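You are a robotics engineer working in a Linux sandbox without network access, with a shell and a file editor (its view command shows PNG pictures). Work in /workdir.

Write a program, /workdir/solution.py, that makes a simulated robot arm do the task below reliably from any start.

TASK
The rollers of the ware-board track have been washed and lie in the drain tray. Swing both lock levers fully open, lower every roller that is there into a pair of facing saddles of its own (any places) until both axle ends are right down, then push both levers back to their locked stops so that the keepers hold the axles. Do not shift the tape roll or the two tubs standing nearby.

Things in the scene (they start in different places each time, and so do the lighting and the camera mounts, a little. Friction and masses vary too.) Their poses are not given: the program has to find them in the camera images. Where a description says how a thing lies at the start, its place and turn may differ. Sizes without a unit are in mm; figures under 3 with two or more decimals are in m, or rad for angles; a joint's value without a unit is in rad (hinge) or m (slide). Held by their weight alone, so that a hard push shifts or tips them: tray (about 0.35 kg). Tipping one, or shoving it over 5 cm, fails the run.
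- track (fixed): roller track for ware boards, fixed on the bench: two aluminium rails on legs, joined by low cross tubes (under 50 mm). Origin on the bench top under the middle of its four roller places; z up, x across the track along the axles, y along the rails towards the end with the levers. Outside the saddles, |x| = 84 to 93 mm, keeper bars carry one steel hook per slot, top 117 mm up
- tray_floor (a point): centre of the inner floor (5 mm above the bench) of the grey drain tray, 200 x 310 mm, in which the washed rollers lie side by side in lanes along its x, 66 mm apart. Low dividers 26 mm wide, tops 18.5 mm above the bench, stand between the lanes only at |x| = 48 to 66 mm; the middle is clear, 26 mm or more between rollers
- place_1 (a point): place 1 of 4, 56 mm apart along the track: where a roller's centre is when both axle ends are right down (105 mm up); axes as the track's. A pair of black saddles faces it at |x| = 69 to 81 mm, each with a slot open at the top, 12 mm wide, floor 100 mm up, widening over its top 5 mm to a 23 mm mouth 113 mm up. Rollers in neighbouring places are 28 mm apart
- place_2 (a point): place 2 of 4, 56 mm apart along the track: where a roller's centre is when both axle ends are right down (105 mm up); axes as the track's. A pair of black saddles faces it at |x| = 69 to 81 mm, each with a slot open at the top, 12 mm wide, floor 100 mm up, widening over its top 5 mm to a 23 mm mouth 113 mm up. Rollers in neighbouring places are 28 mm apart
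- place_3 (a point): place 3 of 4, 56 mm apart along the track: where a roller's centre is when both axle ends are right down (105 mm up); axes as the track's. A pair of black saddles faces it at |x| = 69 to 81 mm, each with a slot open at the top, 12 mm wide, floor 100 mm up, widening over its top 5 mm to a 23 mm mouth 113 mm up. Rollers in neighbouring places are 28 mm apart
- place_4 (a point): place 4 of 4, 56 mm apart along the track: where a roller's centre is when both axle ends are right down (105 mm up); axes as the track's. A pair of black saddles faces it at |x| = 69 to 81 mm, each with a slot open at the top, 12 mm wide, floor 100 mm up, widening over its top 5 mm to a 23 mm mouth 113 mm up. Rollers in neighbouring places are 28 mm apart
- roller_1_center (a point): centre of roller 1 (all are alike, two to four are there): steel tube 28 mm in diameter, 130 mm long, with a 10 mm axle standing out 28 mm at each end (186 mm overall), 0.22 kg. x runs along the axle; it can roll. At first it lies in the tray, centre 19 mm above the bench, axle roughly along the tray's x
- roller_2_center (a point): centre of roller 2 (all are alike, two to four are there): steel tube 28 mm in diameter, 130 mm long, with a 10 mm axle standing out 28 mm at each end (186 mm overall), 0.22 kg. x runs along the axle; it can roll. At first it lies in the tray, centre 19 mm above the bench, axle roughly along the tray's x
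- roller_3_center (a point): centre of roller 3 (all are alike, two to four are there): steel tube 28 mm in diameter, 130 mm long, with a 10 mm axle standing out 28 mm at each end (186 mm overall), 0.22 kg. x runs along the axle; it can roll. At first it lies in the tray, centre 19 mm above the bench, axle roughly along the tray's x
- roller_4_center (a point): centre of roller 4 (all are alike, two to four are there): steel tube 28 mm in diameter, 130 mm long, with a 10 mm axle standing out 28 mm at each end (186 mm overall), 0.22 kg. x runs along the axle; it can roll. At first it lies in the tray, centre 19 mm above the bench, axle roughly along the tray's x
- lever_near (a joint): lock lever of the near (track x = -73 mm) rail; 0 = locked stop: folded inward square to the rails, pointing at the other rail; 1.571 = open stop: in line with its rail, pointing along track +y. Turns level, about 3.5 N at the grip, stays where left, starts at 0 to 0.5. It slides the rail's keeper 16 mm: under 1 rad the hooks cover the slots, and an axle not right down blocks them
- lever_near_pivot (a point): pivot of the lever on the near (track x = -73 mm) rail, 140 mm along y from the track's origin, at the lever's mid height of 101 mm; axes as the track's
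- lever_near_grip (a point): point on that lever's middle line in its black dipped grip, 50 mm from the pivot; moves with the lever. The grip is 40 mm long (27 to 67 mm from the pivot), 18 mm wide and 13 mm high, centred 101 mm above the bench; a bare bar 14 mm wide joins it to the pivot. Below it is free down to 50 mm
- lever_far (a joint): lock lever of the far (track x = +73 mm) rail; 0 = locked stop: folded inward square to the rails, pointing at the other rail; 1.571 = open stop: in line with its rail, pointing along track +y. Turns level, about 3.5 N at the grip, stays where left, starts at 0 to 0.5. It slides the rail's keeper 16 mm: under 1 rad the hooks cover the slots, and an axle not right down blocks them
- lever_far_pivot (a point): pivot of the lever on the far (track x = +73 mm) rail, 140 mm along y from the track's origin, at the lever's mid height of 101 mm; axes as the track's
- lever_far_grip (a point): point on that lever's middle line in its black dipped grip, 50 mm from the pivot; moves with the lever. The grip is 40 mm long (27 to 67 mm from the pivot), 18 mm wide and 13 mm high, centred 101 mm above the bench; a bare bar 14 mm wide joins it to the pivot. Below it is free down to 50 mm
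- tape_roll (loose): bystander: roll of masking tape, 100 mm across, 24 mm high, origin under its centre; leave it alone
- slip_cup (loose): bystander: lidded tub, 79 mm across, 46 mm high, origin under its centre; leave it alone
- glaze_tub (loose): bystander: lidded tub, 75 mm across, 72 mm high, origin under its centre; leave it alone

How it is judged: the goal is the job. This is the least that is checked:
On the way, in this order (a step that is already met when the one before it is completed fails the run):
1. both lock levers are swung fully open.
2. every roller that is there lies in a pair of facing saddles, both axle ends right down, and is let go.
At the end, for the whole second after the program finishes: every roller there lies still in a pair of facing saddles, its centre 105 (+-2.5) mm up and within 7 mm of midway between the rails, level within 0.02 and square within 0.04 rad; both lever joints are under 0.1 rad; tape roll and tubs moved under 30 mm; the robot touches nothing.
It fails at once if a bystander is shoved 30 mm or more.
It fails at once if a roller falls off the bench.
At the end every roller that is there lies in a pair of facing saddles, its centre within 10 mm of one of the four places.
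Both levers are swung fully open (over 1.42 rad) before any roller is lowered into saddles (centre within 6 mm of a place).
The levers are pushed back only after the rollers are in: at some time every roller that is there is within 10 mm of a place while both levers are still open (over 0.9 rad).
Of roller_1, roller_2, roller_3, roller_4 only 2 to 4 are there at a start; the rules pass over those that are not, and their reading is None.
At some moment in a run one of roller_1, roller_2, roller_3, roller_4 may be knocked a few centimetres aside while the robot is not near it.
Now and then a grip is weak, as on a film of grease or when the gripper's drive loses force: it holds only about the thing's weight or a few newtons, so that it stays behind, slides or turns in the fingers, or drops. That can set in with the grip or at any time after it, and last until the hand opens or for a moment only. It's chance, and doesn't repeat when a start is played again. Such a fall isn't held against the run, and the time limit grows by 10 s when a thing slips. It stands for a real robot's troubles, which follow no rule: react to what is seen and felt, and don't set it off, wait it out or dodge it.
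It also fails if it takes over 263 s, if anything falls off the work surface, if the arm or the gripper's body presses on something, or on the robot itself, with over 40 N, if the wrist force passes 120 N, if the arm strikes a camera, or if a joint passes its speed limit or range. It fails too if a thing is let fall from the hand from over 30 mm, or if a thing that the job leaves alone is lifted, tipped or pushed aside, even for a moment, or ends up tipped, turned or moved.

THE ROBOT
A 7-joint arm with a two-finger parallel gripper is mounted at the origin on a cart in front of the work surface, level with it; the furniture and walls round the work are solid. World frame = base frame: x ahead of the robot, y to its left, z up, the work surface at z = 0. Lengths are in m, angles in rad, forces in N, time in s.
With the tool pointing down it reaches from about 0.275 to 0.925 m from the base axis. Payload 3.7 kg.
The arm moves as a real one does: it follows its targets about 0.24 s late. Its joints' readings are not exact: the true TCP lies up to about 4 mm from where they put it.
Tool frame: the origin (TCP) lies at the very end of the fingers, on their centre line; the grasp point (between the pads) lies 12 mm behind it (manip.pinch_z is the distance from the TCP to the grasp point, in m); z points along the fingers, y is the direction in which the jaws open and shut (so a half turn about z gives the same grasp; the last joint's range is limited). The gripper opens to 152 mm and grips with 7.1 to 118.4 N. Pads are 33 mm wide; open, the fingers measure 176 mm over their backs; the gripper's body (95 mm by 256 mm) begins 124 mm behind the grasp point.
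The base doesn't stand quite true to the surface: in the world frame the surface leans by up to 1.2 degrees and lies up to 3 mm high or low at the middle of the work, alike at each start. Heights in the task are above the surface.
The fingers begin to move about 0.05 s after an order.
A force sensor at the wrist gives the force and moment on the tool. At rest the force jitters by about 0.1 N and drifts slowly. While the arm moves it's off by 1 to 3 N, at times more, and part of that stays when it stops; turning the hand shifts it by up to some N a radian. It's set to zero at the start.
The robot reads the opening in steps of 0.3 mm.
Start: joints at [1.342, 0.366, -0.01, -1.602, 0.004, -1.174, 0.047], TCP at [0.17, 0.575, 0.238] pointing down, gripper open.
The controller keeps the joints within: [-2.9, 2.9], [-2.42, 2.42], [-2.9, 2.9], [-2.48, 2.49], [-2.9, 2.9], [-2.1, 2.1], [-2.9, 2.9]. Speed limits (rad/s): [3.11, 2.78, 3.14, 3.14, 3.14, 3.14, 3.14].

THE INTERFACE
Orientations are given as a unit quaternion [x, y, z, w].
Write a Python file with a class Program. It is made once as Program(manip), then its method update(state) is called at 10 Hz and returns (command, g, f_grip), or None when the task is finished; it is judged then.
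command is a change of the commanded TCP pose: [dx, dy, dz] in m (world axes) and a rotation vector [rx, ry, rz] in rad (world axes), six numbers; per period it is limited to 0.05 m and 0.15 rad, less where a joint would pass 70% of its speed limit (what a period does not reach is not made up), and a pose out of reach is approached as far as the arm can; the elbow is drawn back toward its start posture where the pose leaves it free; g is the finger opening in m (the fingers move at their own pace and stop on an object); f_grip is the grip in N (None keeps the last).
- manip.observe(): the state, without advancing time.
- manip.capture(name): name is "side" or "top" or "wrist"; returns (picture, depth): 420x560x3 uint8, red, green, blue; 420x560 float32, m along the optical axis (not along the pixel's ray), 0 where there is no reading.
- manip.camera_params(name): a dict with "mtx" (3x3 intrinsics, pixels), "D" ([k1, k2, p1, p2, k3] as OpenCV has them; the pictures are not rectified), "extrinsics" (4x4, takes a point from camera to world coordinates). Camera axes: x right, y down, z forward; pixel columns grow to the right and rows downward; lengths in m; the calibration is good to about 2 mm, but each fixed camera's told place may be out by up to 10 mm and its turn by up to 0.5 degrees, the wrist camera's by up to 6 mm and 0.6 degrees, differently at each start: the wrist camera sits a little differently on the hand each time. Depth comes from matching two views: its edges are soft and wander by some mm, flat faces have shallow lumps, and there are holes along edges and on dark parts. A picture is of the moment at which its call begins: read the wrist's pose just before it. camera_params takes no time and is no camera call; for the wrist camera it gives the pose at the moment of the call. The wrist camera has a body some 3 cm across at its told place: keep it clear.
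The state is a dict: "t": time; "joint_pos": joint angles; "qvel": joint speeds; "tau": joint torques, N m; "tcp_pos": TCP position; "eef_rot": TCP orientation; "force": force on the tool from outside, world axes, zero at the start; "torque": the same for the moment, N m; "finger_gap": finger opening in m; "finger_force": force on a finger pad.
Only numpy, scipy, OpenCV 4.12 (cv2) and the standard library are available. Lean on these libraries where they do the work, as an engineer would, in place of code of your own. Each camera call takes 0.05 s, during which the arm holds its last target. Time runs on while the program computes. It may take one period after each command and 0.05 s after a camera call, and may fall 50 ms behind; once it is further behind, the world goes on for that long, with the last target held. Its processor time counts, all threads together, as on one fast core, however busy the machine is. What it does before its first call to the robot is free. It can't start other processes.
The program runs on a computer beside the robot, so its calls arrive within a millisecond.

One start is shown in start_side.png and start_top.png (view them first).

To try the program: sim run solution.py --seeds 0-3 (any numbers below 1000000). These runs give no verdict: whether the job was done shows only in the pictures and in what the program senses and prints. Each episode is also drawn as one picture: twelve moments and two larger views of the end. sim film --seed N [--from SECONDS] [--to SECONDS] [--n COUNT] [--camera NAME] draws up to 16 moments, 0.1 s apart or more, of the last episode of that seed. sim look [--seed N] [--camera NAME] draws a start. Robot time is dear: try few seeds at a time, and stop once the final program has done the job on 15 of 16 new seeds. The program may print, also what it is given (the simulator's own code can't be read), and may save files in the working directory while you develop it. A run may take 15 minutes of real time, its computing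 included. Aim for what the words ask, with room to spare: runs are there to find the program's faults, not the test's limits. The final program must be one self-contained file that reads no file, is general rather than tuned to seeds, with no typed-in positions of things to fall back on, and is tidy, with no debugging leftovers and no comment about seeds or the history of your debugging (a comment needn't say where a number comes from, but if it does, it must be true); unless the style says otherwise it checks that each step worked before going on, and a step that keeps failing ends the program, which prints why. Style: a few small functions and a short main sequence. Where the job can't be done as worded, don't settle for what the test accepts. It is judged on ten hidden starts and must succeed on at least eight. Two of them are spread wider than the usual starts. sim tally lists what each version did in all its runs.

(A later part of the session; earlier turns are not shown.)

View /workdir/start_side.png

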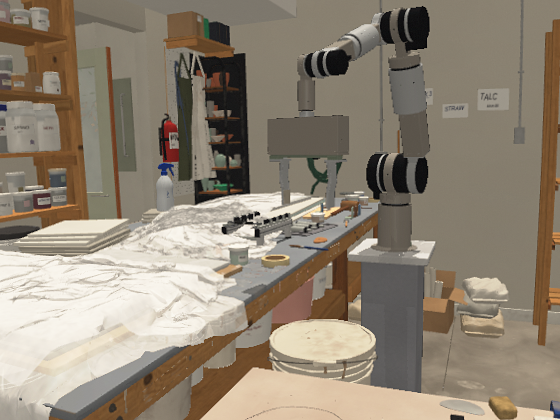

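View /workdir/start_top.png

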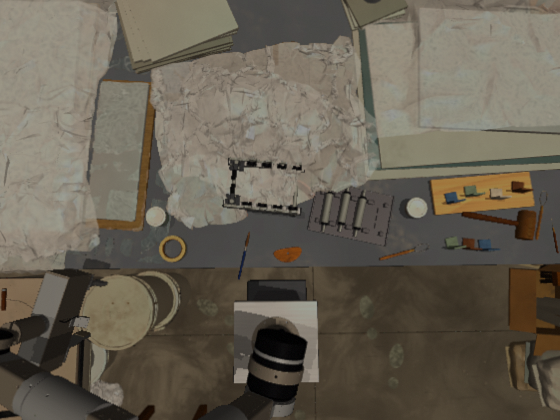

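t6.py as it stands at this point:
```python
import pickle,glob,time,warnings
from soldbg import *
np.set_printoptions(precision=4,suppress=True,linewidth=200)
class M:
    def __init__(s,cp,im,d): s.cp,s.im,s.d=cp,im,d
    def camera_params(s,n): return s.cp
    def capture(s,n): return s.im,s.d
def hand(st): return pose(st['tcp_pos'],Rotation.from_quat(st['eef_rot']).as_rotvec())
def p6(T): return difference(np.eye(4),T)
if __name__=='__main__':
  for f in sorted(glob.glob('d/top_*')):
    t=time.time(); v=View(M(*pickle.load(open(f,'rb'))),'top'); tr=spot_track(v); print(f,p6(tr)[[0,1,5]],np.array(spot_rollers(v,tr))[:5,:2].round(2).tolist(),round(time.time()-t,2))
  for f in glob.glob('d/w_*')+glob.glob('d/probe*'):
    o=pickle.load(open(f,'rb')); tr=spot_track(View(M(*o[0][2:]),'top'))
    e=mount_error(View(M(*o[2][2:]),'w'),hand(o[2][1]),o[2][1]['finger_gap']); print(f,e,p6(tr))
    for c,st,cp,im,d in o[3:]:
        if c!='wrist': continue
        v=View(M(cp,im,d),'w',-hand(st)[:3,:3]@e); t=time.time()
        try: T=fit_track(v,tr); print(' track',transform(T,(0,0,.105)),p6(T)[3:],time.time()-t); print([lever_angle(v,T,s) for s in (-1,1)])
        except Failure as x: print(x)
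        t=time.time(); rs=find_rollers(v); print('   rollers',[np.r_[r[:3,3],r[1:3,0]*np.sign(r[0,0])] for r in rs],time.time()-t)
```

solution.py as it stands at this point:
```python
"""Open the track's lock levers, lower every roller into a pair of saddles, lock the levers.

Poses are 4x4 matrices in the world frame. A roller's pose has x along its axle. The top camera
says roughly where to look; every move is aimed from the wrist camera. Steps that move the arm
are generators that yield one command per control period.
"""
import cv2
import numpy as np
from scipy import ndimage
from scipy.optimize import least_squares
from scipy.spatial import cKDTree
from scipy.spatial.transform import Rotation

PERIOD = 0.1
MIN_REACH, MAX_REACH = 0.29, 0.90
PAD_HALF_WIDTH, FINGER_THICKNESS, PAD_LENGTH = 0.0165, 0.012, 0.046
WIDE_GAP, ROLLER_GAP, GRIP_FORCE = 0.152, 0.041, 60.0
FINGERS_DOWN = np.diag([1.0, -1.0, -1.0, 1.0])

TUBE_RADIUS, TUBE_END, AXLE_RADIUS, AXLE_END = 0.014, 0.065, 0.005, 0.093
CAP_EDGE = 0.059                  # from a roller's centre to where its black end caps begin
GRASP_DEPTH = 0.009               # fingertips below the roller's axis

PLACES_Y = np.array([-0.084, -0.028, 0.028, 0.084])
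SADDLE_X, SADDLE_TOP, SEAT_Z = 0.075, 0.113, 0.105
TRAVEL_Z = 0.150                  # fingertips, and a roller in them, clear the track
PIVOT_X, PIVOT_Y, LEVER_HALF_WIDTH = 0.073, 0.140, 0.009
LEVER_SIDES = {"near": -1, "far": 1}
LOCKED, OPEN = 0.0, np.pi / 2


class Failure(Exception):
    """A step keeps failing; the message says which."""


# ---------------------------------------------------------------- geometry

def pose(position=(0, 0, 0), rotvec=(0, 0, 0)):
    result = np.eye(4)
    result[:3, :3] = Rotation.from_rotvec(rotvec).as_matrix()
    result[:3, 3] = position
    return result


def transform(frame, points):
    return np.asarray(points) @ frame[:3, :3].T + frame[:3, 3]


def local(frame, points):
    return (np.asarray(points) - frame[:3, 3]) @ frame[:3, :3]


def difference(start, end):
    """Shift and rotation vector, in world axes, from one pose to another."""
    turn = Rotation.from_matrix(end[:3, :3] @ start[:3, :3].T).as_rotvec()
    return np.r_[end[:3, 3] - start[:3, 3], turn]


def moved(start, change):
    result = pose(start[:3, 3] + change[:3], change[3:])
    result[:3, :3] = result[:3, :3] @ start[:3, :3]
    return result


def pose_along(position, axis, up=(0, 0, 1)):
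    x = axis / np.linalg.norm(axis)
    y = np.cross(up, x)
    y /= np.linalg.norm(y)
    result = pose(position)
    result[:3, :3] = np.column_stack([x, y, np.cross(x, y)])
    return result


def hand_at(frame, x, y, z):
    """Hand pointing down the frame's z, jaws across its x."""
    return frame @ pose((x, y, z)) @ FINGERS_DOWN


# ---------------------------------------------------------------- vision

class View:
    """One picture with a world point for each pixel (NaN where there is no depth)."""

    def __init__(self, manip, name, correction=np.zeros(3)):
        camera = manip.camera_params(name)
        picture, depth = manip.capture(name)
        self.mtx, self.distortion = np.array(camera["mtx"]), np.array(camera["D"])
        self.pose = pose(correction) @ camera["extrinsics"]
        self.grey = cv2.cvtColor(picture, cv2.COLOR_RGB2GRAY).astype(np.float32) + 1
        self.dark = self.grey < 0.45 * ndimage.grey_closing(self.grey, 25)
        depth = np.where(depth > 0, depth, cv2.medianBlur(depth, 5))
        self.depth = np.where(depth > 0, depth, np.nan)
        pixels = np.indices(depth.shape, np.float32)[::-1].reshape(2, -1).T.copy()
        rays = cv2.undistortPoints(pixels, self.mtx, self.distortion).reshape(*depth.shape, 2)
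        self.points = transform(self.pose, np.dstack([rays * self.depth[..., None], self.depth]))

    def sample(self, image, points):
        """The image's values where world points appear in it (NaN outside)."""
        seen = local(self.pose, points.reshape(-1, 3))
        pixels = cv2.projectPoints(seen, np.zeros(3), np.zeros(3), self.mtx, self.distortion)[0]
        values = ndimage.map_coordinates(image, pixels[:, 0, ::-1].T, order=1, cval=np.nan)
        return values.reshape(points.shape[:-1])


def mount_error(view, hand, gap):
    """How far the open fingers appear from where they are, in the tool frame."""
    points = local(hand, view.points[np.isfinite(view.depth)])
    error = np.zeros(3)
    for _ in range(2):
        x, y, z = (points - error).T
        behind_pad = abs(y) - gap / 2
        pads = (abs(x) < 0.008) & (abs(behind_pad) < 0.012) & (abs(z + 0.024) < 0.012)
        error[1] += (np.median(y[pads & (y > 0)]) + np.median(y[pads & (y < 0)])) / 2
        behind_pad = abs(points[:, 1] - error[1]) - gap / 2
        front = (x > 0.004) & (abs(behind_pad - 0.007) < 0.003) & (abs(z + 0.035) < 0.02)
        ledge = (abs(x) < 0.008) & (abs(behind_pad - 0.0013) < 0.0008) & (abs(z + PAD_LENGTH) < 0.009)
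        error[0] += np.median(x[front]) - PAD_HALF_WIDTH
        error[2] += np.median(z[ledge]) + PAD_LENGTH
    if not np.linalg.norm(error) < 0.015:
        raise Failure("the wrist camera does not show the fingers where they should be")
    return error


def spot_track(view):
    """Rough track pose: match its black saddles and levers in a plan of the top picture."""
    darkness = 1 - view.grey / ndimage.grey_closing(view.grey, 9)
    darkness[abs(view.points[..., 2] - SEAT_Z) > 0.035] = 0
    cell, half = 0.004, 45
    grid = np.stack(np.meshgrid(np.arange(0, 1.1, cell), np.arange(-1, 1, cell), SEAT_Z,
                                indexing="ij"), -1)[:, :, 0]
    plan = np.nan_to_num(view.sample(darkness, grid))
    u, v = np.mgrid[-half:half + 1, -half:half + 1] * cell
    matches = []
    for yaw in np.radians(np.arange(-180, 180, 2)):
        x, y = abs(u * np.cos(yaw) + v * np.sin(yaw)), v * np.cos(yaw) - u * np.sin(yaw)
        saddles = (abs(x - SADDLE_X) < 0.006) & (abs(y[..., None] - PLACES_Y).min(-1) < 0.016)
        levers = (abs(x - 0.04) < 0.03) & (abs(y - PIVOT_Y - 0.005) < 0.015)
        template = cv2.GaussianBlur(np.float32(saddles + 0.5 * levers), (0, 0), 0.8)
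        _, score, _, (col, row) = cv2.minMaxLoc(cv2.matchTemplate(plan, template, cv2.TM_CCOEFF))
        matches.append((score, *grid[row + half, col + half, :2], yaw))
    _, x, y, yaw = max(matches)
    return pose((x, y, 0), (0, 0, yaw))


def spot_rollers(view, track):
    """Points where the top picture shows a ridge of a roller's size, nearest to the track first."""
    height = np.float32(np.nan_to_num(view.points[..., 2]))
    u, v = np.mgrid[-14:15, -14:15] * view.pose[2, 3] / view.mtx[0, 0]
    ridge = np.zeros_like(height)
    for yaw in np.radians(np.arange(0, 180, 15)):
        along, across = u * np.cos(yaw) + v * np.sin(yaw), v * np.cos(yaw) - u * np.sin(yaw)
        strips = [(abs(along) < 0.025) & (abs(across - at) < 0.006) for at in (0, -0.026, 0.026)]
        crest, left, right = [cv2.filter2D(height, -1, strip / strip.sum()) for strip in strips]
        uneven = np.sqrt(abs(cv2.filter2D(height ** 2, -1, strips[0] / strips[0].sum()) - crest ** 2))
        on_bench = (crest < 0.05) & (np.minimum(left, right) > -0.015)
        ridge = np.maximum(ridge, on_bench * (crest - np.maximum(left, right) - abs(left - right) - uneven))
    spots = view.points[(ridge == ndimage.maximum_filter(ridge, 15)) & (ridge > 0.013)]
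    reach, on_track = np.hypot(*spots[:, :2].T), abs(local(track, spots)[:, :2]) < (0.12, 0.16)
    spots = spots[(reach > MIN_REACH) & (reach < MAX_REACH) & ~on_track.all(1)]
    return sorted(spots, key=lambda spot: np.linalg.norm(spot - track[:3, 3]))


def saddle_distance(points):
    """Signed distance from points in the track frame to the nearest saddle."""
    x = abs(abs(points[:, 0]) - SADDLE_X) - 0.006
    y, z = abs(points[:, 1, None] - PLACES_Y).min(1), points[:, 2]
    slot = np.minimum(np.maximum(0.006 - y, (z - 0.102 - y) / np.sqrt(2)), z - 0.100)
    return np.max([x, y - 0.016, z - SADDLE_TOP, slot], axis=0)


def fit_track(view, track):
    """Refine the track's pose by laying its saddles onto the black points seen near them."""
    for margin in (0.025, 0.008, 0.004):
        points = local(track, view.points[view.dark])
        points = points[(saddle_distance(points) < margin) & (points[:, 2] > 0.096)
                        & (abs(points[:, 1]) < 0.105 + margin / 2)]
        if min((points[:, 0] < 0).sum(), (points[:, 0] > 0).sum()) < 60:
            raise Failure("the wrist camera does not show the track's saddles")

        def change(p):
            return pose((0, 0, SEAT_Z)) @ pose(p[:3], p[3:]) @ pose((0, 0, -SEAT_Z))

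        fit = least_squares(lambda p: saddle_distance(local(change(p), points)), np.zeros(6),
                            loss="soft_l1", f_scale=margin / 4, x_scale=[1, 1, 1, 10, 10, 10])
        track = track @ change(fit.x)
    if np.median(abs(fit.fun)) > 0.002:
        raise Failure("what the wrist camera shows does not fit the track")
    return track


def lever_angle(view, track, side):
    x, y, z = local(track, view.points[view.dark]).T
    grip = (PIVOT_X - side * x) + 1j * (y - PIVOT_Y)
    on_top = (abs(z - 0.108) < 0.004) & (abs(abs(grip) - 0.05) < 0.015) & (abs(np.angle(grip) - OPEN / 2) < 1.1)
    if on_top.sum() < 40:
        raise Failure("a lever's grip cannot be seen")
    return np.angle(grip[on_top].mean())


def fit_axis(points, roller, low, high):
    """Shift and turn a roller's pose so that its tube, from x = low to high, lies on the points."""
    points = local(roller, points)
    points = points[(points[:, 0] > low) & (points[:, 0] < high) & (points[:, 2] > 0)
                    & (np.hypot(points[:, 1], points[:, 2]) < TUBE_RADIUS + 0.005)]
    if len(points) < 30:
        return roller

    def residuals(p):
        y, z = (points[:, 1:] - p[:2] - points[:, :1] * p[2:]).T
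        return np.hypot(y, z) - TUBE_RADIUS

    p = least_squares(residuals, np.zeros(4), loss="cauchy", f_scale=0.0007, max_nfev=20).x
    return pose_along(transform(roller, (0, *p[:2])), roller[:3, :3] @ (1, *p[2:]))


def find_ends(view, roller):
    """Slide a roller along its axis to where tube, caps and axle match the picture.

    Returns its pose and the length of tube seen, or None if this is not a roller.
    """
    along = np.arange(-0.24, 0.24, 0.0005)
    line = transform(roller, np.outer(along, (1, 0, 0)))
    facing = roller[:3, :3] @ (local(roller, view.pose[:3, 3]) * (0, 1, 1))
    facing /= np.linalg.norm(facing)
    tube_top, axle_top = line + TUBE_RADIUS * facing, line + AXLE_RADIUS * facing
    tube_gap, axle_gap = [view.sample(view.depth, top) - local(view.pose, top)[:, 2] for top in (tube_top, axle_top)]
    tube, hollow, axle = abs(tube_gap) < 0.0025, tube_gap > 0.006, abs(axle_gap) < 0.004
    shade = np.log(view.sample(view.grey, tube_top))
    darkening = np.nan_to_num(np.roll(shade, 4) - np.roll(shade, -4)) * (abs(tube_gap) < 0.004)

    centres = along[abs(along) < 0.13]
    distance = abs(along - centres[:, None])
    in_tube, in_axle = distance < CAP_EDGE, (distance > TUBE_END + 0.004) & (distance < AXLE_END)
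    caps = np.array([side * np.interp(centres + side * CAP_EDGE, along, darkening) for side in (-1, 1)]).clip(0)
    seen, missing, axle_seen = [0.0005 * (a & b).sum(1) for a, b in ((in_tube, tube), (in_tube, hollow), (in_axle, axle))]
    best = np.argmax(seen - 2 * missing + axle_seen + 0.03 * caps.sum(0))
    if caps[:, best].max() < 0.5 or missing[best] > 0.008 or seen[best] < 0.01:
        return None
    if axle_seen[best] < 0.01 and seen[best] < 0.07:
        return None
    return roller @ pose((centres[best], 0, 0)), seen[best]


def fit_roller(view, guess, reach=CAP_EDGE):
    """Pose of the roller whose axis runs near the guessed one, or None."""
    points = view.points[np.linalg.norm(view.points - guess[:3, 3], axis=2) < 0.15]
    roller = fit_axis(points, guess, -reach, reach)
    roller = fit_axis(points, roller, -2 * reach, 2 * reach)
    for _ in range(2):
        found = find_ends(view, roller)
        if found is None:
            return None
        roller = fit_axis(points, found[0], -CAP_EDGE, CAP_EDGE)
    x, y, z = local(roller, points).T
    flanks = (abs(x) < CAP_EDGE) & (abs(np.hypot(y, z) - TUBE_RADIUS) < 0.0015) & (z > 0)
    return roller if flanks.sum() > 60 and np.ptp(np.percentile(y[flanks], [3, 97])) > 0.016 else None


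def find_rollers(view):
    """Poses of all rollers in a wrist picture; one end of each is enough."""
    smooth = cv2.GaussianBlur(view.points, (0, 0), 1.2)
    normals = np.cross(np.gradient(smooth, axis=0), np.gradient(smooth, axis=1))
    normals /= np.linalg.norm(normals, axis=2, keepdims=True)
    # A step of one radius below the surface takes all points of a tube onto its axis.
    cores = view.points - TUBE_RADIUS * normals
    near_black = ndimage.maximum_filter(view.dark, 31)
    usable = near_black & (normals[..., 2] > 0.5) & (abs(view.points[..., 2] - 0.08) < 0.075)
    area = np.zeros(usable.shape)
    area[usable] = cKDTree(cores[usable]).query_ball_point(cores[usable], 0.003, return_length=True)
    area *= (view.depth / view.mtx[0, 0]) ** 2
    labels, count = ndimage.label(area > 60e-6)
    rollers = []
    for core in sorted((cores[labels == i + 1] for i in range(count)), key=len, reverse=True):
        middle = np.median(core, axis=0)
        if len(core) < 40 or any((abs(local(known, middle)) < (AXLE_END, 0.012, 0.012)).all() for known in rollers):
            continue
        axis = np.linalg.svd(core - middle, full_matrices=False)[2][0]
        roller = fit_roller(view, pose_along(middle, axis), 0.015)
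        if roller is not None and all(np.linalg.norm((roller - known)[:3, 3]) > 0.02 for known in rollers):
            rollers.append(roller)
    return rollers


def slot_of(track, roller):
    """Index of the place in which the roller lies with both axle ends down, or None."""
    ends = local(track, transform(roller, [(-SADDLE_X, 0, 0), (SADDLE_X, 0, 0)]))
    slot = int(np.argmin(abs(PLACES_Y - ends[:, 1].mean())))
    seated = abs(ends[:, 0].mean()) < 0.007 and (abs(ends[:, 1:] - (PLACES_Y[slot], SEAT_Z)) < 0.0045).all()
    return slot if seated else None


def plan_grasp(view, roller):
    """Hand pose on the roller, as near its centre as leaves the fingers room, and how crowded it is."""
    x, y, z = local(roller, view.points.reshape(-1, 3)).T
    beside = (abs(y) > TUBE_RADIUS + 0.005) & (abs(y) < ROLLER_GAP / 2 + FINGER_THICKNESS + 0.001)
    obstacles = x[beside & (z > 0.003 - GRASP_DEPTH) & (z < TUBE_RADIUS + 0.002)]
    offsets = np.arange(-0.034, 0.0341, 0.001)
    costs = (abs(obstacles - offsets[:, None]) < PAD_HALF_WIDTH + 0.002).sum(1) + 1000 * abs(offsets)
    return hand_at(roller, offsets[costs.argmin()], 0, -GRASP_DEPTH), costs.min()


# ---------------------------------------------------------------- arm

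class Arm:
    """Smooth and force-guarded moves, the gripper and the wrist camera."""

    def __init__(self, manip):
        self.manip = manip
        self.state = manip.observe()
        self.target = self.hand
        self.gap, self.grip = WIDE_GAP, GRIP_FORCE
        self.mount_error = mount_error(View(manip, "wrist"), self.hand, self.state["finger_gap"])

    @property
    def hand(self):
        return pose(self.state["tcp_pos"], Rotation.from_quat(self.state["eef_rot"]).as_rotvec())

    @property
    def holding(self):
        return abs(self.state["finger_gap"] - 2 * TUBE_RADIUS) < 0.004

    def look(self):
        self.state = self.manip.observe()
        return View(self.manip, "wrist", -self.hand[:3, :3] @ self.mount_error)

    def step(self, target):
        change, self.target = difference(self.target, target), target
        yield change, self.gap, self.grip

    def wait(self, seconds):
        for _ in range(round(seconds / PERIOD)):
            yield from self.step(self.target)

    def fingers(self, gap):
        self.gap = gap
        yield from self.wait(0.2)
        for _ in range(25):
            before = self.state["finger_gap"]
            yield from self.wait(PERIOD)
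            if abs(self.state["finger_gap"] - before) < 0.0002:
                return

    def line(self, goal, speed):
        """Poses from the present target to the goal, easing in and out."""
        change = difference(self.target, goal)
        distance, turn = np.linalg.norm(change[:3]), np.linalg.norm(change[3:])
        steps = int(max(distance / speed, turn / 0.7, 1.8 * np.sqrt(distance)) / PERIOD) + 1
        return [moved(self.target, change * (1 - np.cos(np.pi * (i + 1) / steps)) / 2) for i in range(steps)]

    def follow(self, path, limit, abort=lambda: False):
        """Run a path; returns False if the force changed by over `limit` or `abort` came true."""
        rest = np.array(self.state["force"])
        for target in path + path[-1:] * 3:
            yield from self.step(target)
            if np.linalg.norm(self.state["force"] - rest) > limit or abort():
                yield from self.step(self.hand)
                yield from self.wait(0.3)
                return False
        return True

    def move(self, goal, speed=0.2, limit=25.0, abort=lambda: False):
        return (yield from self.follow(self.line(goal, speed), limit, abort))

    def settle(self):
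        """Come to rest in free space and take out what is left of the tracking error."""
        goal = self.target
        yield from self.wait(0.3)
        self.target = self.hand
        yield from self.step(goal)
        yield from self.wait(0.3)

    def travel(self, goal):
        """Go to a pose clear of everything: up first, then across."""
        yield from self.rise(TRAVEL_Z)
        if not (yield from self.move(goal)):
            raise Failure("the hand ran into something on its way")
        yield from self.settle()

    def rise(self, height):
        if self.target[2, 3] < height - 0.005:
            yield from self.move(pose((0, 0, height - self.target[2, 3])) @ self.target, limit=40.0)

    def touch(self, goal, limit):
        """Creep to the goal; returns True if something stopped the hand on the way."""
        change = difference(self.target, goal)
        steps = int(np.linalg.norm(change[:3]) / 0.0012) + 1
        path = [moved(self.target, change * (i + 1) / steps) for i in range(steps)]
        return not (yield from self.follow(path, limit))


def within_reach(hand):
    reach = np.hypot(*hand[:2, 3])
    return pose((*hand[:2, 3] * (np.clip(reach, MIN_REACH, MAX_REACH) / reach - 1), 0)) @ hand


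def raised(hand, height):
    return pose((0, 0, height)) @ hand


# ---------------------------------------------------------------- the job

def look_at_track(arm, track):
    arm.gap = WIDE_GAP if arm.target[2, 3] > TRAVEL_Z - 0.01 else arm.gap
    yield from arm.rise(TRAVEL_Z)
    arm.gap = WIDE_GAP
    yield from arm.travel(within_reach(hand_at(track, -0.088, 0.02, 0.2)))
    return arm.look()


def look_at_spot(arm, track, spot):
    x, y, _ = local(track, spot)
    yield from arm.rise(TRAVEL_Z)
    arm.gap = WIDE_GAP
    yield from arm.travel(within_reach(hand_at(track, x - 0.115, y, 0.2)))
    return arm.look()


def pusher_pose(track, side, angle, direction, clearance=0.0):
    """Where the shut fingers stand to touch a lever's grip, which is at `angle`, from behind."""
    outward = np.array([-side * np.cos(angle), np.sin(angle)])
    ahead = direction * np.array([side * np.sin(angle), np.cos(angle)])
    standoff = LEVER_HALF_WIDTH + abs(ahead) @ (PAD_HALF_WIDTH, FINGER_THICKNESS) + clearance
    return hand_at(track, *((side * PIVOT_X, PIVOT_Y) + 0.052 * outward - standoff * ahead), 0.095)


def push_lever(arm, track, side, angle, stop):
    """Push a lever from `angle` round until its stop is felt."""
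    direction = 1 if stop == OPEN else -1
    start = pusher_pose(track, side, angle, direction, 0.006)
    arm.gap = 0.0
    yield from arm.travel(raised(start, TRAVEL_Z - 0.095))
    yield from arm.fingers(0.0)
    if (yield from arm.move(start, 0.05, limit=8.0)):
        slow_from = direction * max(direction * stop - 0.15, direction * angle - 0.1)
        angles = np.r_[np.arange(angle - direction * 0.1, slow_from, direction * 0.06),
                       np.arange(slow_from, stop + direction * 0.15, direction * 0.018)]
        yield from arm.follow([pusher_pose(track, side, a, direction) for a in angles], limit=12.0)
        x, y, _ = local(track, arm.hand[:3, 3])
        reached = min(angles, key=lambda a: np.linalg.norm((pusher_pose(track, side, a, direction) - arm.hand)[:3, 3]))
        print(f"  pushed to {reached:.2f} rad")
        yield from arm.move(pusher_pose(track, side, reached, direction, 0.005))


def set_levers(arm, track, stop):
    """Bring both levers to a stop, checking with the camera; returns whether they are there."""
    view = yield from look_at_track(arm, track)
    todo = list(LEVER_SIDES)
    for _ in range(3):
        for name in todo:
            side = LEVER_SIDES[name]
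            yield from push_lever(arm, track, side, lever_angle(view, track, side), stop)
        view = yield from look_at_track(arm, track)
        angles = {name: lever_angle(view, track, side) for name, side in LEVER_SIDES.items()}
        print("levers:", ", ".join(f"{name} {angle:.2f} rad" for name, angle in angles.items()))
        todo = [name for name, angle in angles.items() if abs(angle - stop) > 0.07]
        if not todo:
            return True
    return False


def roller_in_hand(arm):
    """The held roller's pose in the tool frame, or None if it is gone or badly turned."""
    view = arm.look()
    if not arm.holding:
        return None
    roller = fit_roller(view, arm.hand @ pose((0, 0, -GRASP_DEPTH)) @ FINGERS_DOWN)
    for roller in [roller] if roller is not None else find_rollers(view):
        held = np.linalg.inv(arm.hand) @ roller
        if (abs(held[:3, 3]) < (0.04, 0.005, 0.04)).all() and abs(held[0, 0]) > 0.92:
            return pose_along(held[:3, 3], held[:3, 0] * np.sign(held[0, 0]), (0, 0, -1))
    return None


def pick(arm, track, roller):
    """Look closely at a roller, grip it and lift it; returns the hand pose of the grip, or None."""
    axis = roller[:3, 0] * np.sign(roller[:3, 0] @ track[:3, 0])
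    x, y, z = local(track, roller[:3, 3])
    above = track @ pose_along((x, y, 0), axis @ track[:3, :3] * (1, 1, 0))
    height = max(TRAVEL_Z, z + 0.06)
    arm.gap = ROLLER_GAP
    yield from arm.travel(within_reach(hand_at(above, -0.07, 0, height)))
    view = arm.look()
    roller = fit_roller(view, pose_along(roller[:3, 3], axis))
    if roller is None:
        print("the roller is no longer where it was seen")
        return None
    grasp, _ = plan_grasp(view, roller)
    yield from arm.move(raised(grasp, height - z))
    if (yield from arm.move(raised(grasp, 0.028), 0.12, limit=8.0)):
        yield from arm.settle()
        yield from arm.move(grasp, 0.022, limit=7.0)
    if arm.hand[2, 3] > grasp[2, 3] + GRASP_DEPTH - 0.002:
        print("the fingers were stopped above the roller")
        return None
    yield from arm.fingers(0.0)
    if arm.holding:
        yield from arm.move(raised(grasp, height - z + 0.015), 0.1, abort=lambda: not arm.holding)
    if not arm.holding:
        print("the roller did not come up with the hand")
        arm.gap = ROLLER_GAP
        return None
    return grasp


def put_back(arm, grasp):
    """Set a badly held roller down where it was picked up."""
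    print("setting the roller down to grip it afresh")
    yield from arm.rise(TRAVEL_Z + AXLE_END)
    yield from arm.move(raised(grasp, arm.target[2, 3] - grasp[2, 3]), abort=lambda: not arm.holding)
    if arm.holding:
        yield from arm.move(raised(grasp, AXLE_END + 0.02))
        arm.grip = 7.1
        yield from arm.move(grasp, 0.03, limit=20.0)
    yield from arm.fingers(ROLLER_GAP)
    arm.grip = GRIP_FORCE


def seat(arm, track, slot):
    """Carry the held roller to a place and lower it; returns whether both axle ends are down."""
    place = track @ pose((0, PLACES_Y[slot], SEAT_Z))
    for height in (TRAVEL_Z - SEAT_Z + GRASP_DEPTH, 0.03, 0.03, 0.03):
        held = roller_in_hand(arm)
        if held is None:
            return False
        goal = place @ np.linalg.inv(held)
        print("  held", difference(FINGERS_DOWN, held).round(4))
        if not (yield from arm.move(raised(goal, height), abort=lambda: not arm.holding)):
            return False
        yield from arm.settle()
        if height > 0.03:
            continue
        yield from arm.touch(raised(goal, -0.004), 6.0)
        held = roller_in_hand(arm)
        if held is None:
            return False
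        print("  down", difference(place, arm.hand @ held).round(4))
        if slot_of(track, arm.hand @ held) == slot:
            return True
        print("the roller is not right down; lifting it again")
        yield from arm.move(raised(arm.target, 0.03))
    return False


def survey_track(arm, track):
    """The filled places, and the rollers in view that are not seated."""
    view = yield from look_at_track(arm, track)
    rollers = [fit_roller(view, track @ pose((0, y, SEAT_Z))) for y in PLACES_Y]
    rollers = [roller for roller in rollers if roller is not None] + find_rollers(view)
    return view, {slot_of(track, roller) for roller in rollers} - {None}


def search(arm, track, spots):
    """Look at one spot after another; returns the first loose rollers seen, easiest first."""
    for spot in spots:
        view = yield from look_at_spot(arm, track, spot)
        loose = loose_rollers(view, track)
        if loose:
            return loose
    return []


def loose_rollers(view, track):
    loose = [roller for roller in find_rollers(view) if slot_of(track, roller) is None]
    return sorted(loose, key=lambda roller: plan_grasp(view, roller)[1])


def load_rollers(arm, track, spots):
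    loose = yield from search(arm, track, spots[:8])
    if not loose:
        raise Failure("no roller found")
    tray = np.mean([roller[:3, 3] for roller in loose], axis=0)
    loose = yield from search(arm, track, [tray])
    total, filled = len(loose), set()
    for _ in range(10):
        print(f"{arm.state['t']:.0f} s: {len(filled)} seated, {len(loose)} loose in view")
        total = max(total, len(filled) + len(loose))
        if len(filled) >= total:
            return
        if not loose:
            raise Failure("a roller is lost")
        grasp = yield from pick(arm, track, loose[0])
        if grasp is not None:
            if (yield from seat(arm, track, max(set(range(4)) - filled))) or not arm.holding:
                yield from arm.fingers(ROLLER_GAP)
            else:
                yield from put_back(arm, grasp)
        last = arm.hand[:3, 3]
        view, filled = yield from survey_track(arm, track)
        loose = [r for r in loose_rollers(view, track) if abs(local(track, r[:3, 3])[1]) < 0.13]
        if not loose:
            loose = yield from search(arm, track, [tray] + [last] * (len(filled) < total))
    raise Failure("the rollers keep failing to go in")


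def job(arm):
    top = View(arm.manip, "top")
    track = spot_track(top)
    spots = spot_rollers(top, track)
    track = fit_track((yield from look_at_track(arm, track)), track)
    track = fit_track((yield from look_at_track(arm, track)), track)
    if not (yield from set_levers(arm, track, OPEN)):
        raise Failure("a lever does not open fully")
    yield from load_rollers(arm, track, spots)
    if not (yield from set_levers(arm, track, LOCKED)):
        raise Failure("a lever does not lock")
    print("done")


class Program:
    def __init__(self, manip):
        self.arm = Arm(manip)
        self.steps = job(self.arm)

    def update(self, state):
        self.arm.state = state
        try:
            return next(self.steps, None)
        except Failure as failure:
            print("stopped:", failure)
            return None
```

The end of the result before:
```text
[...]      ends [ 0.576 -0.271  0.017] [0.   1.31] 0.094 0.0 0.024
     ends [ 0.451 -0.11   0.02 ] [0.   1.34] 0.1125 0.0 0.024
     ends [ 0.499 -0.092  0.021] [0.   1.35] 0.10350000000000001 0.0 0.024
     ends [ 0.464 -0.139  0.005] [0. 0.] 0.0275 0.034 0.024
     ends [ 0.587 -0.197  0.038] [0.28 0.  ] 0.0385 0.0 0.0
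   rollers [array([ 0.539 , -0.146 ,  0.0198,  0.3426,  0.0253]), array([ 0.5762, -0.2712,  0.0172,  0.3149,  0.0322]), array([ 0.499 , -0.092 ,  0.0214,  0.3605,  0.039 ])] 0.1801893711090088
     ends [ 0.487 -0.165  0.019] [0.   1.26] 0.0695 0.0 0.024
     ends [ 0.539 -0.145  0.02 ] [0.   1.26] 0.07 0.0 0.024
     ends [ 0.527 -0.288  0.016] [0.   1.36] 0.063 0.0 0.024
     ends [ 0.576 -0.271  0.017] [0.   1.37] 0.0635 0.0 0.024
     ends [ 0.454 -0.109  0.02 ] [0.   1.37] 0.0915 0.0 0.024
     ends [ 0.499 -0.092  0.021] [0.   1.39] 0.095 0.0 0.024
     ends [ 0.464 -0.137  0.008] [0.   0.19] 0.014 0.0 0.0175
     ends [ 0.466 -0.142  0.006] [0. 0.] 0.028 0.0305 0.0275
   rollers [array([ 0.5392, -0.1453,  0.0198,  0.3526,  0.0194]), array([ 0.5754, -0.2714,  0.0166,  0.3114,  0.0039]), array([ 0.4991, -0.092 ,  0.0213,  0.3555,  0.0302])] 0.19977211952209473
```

```bash
cd /workdir; python3 - <<'E'
s=open('solution.py').read()
s=s.replace("""    tube_top, axle_top = line + TUBE_RADIUS * facing, line + AXLE_RADIUS * facing
    tube_gap, axle_gap = [view.sample(view.depth, top) - local(view.pose, top)[:, 2] for top in (tube_top, axle_top)]
    tube, hollow, axle = abs(tube_gap) < 0.0025, tube_gap > 0.006, abs(axle_gap) < 0.004
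    shade = np.log(view.sample(view.grey, tube_top))
""","""    sideways = np.cross(roller[:3, 0], facing)
    tube_gap = view.beyond(line + TUBE_RADIUS * facing)
    flanks = [view.beyond(line + 0.006 * facing + side * 0.017 * sideways) for side in (-1, 1)]
    tube = (abs(tube_gap) < 0.0025) & ~(np.fmin(*flanks) < 0)
    hollow, axle = tube_gap > 0.006, abs(view.beyond(line + AXLE_RADIUS * facing)) < 0.004
    shade = np.log(view.sample(view.grey, line + TUBE_RADIUS * facing))
""")
s=s.replace("""        return values.reshape(points.shape[:-1])
""","""        return values.reshape(points.shape[:-1])

    def beyond(self, points):
        \"\"\"How far behind each point the camera sees a surface; negative where the point is hidden.\"\"\"
        return self.sample(self.depth, points) - local(self.pose, points)[:, 2]
""")
s=s.replace("ndimage.maximum_filter(ridge, 15)) & (ridge > 0.013)","ndimage.maximum_filter(ridge, 31)) & (ridge > 0.013)")
open('solution.py','w').write(s)
E
sed 's/^    reach, on_track = /    print([(*view.points[i,j,:2].round(2).tolist(),round(ridge[i,j]*1000)) for i,j in np.argwhere((ridge == ndimage.maximum_filter(ridge, 31)) \& (ridge > 0.013)) if np.hypot(*view.points[i,j,:2])<.9 and view.points[i,j,0]>.2])\n&/; s/^    if caps\[:, best\].max/    if seen[best]>.1: print("edges",[((along-centres[best])[np.argmax(sd*darkening*(abs(along-centres[best]-sd*.059)<.004))]*1000).round(1) for sd in (-1,1)])\n    if caps[:,best].max()>.5: print("     ends",roller[:3,3].round(3),caps[:,best].round(2),seen[best],missing[best],axle_seen[best])\n&/' solution.py > soldbg.py; python3 t6.py | grep -v "track\|lever\|d/top\|\[np.float64(0"| cut -c1-220
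```

```text
[(0.55, -0.28, 22), (0.52, -0.69, 18), (0.49, -0.09, 23), (0.35, 0.39, 17), (0.35, 0.31, 15), (0.34, -0.76, 22)]
[(0.52, -0.71, 18), (0.49, -0.04, 33), (0.48, -0.23, 24), (0.41, -0.36, 23), (0.35, 0.42, 17), (0.34, 0.34, 14)]
[(0.51, -0.7, 15), (0.47, -0.23, 21), (0.46, -0.03, 31), (0.4, -0.34, 23), (0.39, 0.35, 16), (0.37, 0.28, 16), (0.34, -0.71, 24)]
[(0.53, -0.69, 14), (0.49, -0.37, 24), (0.49, -0.07, 36), (0.44, -0.17, 21), (0.35, -0.69, 26), (0.34, -0.83, 18), (0.31, 0.27, 17)]
[(0.51, -0.68, 17), (0.48, 0.03, 33), (0.47, -0.09, 22), (0.47, -0.23, 23), (0.46, -0.16, 22), (0.46, -0.3, 22), (0.34, 0.41, 16), (0.34, -0.73, 22), (0.32, 0.33, 16)]
[(0.53, -0.2, 25), (0.52, -0.69, 18), (0.44, 0.0, 36), (0.35, -0.69, 23), (0.35, 0.31, 17), (0.35, 0.39, 17)]
[(0.52, -0.69, 19), (0.51, 0.03, 19), (0.48, -0.37, 22), (0.43, -0.43, 21), (0.37, 0.35, 16), (0.35, -0.69, 25)]
[(0.52, -0.14, 17), (0.52, -0.69, 18), (0.5, -0.27, 21), (0.49, 0.06, 25), (0.35, -0.69, 29), (0.33, 0.39, 15), (0.34, -0.81, 20)]
[(0.53, -0.7, 14), (0.52, -0.18, 24), (0.51, -0.11, 19), (0.45, 0.03, 36), (0.39, 0.35, 15)]
[(0.57, -0.27, 19), (0.55, -0.21, 19), (0.53, -0.69, 24), (0.34, 0.32, 17), (0.36, -0.7, 18), (0.33, 0.39, 19)]
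[(0.52, -0.7, 18), (0.49, -0.21, 23), (0.49, -0.42, 21), (0.49, -0.35, 23), (0.36, 0.24, 17), (0.35, -0.71, 26)]
[(0.53, -0.69, 19), (0.48, -0.31, 23), (0.46, -0.18, 25), (0.46, -0.24, 22), (0.37, 0.3, 18), (0.36, -0.69, 18), (0.35, -0.83, 23)]
[(0.53, -0.21, 24), (0.47, 0.03, 34), (0.46, -0.09, 22), (0.35, 0.32, 15), (0.34, -0.7, 19), (0.34, -0.77, 16)]
[(0.52, -0.71, 22), (0.47, -0.08, 31), (0.45, -0.43, 23), (0.4, -0.31, 20), (0.33, 0.39, 15), (0.35, -0.7, 19)]
[(0.49, -0.13, 35), (0.46, -0.38, 21), (0.45, -0.25, 26), (0.41, 0.36, 15), (0.34, -0.78, 19)]
[(0.53, -0.7, 18), (0.5, -0.21, 23), (0.47, -0.4, 24), (0.4, 0.33, 17), (0.33, 0.35, 15), (0.35, -0.75, 23)]
[(0.53, -0.7, 20), (0.45, -0.41, 23), (0.41, -0.28, 24), (0.39, 0.32, 16), (0.36, -0.69, 24)]
[(0.45, -0.21, 23), (0.45, -0.37, 22), (0.37, 0.32, 15), (0.34, -0.75, 22)]
[(0.52, -0.7, 18), (0.5, -0.18, 23), (0.47, 0.26, 14), (0.44, -0.37, 22), (0.45, 0.02, 36), (0.34, -0.75, 27), (0.36, 0.34, 17)]
d/w_31.pkl [0.0026 0.0054 0.0003] [ 0.612   0.      0.      0.      0.     -0.0349]
     ends [ 0.483 -0.237  0.005] [0.74 0.  ] 0.0155 0.0095 0.021
     ends [0.486 0.127 0.017] [0.52 0.  ] 0.0 0.0 0.0
   rollers [] 0.20798230171203613
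     ends [ 0.482 -0.235  0.005] [0.   0.76] 0.022 0.0095 0.0205
     ends [0.623 0.148 0.039] [0.   0.79] 0.0 0.0 0.0
   rollers [] 0.28697633743286133
     ends [ 0.483 -0.237  0.005] [0.79 0.  ] 0.0165 0.008 0.015
     ends [ 0.486 -0.285  0.019] [0.81 0.  ] 0.021 0.009000000000000001 0.017
     ends [ 0.471 -0.176  0.004] [0.67 0.  ] 0.007 0.001 0.0
     ends [0.616 0.167 0.033] [0.   0.73] 0.0 0.0 0.0
     ends [ 0.482 -0.269  0.016] [0.   1.67] 0.016 0.0 0.0035
   rollers [] 0.23935294151306152
     ends [0.625 0.165 0.036] [0.78 0.  ] 0.0 0.0 0.0
     ends [0.573 0.14  0.098] [0.01 0.7 ] 0.055 0.0365 0.0155
   rollers [] 0.14648056030273438
     ends [ 0.695 -0.01   0.098] [1.74 0.05] 0.0 0.0145 0.0225
     ends [ 0.553 -0.036  0.049] [1.59 0.  ] 0.0 0.0015 0.0
   rollers [] 0.20766091346740723
edges [np.float64(-55.0), np.float64(58.5)]
     ends [ 0.503 -0.405  0.016] [0.62 1.27] 0.11750000000000001 0.0 0.045
edges [np.float64(-55.0), np.float64(58.5)]
     ends [ 0.469 -0.412  0.016] [0.63 1.26] 0.11750000000000001 0.0 0.045
edges [np.float64(-55.5), np.float64(58.5)]
     ends [ 0.492 -0.343  0.017] [0.53 1.19] 0.11750000000000001 0.0 0.0455
edges [np.float64(-55.5), np.float64(59.0)]
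     ends [ 0.451 -0.349  0.017] [0.54 1.29] 0.11750000000000001 0.0 0.045
edges [np.float64(-55.0), np.float64(59.0)]
     ends [ 0.477 -0.276  0.017] [0.52 1.29] 0.116 0.0 0.042
edges [np.float64(-55.0), np.float64(59.0)]
     ends [ 0.43  -0.285  0.017] [0.51 1.27] 0.11750000000000001 0.0 0.043500000000000004
   rollers [array([ 0.4694, -0.4124,  0.0162,  0.2018,  0.0003]), array([ 0.4511, -0.3492,  0.0167,  0.1514,  0.0026]), array([ 0.4303, -0.2854,  0.017 ,  0.193 ,  0.0009])] 0.20647478103637695
d/w_8.pkl [-0.0018 -0.0012 -0.0001] [0.476  0.112  0.     0.     0.     0.0698]
edges [np.float64(-58.5), np.float64(55.0)]
     ends [ 0.547 -0.185  0.019] [1.38 0.48] 0.1165 0.0 0.0165
edges [np.float64(-55.0), np.float64(58.5)]
     ends [ 0.498 -0.177  0.019] [0.4  1.33] 0.11750000000000001 0.0 0.024
     ends [ 0.43  -0.198  0.003] [0.  1.1] 0.0175 0.016 0.003
   rollers [array([ 0.5018, -0.1776,  0.0194, -0.1748,  0.0019])] 0.2797834873199463
edges [np.float64(-59.0), np.float64(55.0)]
     ends [ 0.545 -0.185  0.019] [1.37 0.36] 0.11750000000000001 0.0 0.0235
edges [np.float64(-55.0), np.float64(58.0)]
     ends [ 0.498 -0.177  0.019] [0.44 1.4 ] 0.1165 0.0 0.024
     ends [ 0.43  -0.198  0.003] [0.   1.14] 0.015 0.0 0.006500000000000001
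   rollers [array([ 0.5019, -0.1776,  0.0193, -0.1746,  0.0011])] 0.26312923431396484
edges [np.float64(-55.0), np.float64(58.5)]
     ends [ 0.452 -0.169  0.019] [0.35 1.42] 0.1145 0.0 0.025
edges [np.float64(-55.0), np.float64(58.5)]
     ends [ 0.502 -0.178  0.019] [0.37 1.43] 0.116 0.0 0.0245
     ends [ 0.574 -0.142  0.035] [0.   0.54] 0.0 0.0 0.0115
     ends [ 0.42  -0.265  0.004] [0.72 0.  ] 0.0 0.002 0.003
   rollers [array([ 0.5023, -0.1776,  0.0193, -0.1759,  0.0025])] 0.18980860710144043
   rollers [] 0.04204726219177246
   rollers [] 0.039093732833862305
edges [np.float64(-56.5), np.float64(57.0)]
     ends [ 0.451 -0.378  0.016] [0.76 1.05] 0.11750000000000001 0.0 0.045
edges [np.float64(-55.0), np.float64(58.5)]
     ends [ 0.45  -0.34   0.016] [0.4  1.38] 0.11750000000000001 0.0 0.043000000000000003
edges [np.float64(-59.0), np.float64(55.0)]
     ends [ 0.552 -0.177  0.017] [1.28 0.46] 0.11750000000000001 0.0 0.026000000000000002
edges [np.float64(-59.5), np.float64(55.0)]
     ends [ 0.5   -0.17   0.018] [1.29 0.52] 0.11750000000000001 0.0 0.0275
   rollers [array([ 0.4495, -0.338 ,  0.0162, -0.9996, -0.0099]), array([ 0.4996, -0.1699,  0.0177, -0.1436, -0.0041])] 0.11221098899841309
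d/probe_1799226145.pkl [-0.0039  0.0019  0.0009] [ 0.58    0.12    0.      0.      0.     -0.1396]
     ends [0.566 0.322 0.012] [0.01 0.53] 0.0 0.0 0.0
   rollers [] 0.10992693901062012
     ends [ 0.492 -0.16   0.016] [0.   1.39] 0.063 0.0 0.024
     ends [ 0.542 -0.143  0.017] [0.   1.35] 0.064 0.0 0.024
     ends [ 0.528 -0.283  0.015] [0.95 0.  ] 0.0 0.0 0.0185
     ends [ 0.458 -0.106  0.018] [0.   1.43] 0.089 0.0 0.0225
     ends [ 0.501 -0.09   0.019] [0.   1.43] 0.089 0.0 0.022
     ends [ 0.511 -0.26  -0.002] [0.   0.51] 0.0 0.0 0.005
   rollers [array([ 0.5417, -0.1431,  0.0175,  0.3256,  0.0237]), array([ 0.5013, -0.0899,  0.0191,  0.3372,  0.0272])] 0.2539811134338379
     ends [ 0.453 -0.108  0.018] [0.   1.45] 0.08650000000000001 0.0 0.024
     ends [ 0.502 -0.09   0.019] [0.   1.44] 0.08650000000000001 0.0 0.024
     ends [ 0.495 -0.159  0.017] [0.   1.43] 0.0635 0.0 0.024
     ends [ 0.542 -0.143  0.018] [0.   1.43] 0.0635 0.0 0.024
     ends [ 0.466 -0.137  0.004] [0.07 0.52] 0.036000000000000004 0.0055 0.007
   rollers [array([ 0.5019, -0.0902,  0.019 ,  0.3423,  0.0237]), array([ 0.5419, -0.1433,  0.0175,  0.3194,  0.0194])] 0.19815850257873535
     ends [ 0.489 -0.164  0.018] [0.  1.2] 0.0665 0.0 0.024
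     ends [ 0.539 -0.146  0.02 ] [0.   1.21] 0.066 0.0 0.024
     ends [ 0.524 -0.289  0.016] [0.   1.27] 0.065 0.0 0.024
     ends [ 0.576 -0.271  0.017] [0.   1.31] 0.064 0.0 0.024
     ends [ 0.451 -0.11   0.02 ] [0.   1.34] 0.08600000000000001 0.0 0.024
     ends [ 0.499 -0.092  0.021] [0.   1.35] 0.08600000000000001 0.0 0.024
   rollers [array([ 0.539 , -0.146 ,  0.0198,  0.3426,  0.0253]), array([ 0.5762, -0.2712,  0.0172,  0.3149,  0.0322]), array([ 0.499 , -0.092 ,  0.0214,  0.3605,  0.039 ])] 0.1889173984527588
     ends [ 0.487 -0.165  0.019] [0.   1.26] 0.0655 0.0 0.024
     ends [ 0.539 -0.145  0.02 ] [0.   1.26] 0.0655 0.0 0.024
     ends [ 0.527 -0.288  0.016] [0.   1.36] 0.063 0.0 0.024
     ends [ 0.576 -0.271  0.017] [0.   1.37] 0.0635 0.0 0.024
     ends [ 0.454 -0.109  0.02 ] [0.   1.37] 0.08650000000000001 0.0 0.024
     ends [ 0.499 -0.092  0.021] [0.   1.39] 0.08650000000000001 0.0 0.024
   rollers [array([ 0.5392, -0.1453,  0.0198,  0.3526,  0.0194]), array([ 0.5754, -0.2714,  0.0166,  0.3114,  0.0039]), array([ 0.4991, -0.092 ,  0.0213,  0.3555,  0.0302])] 0.18405771255493164
```

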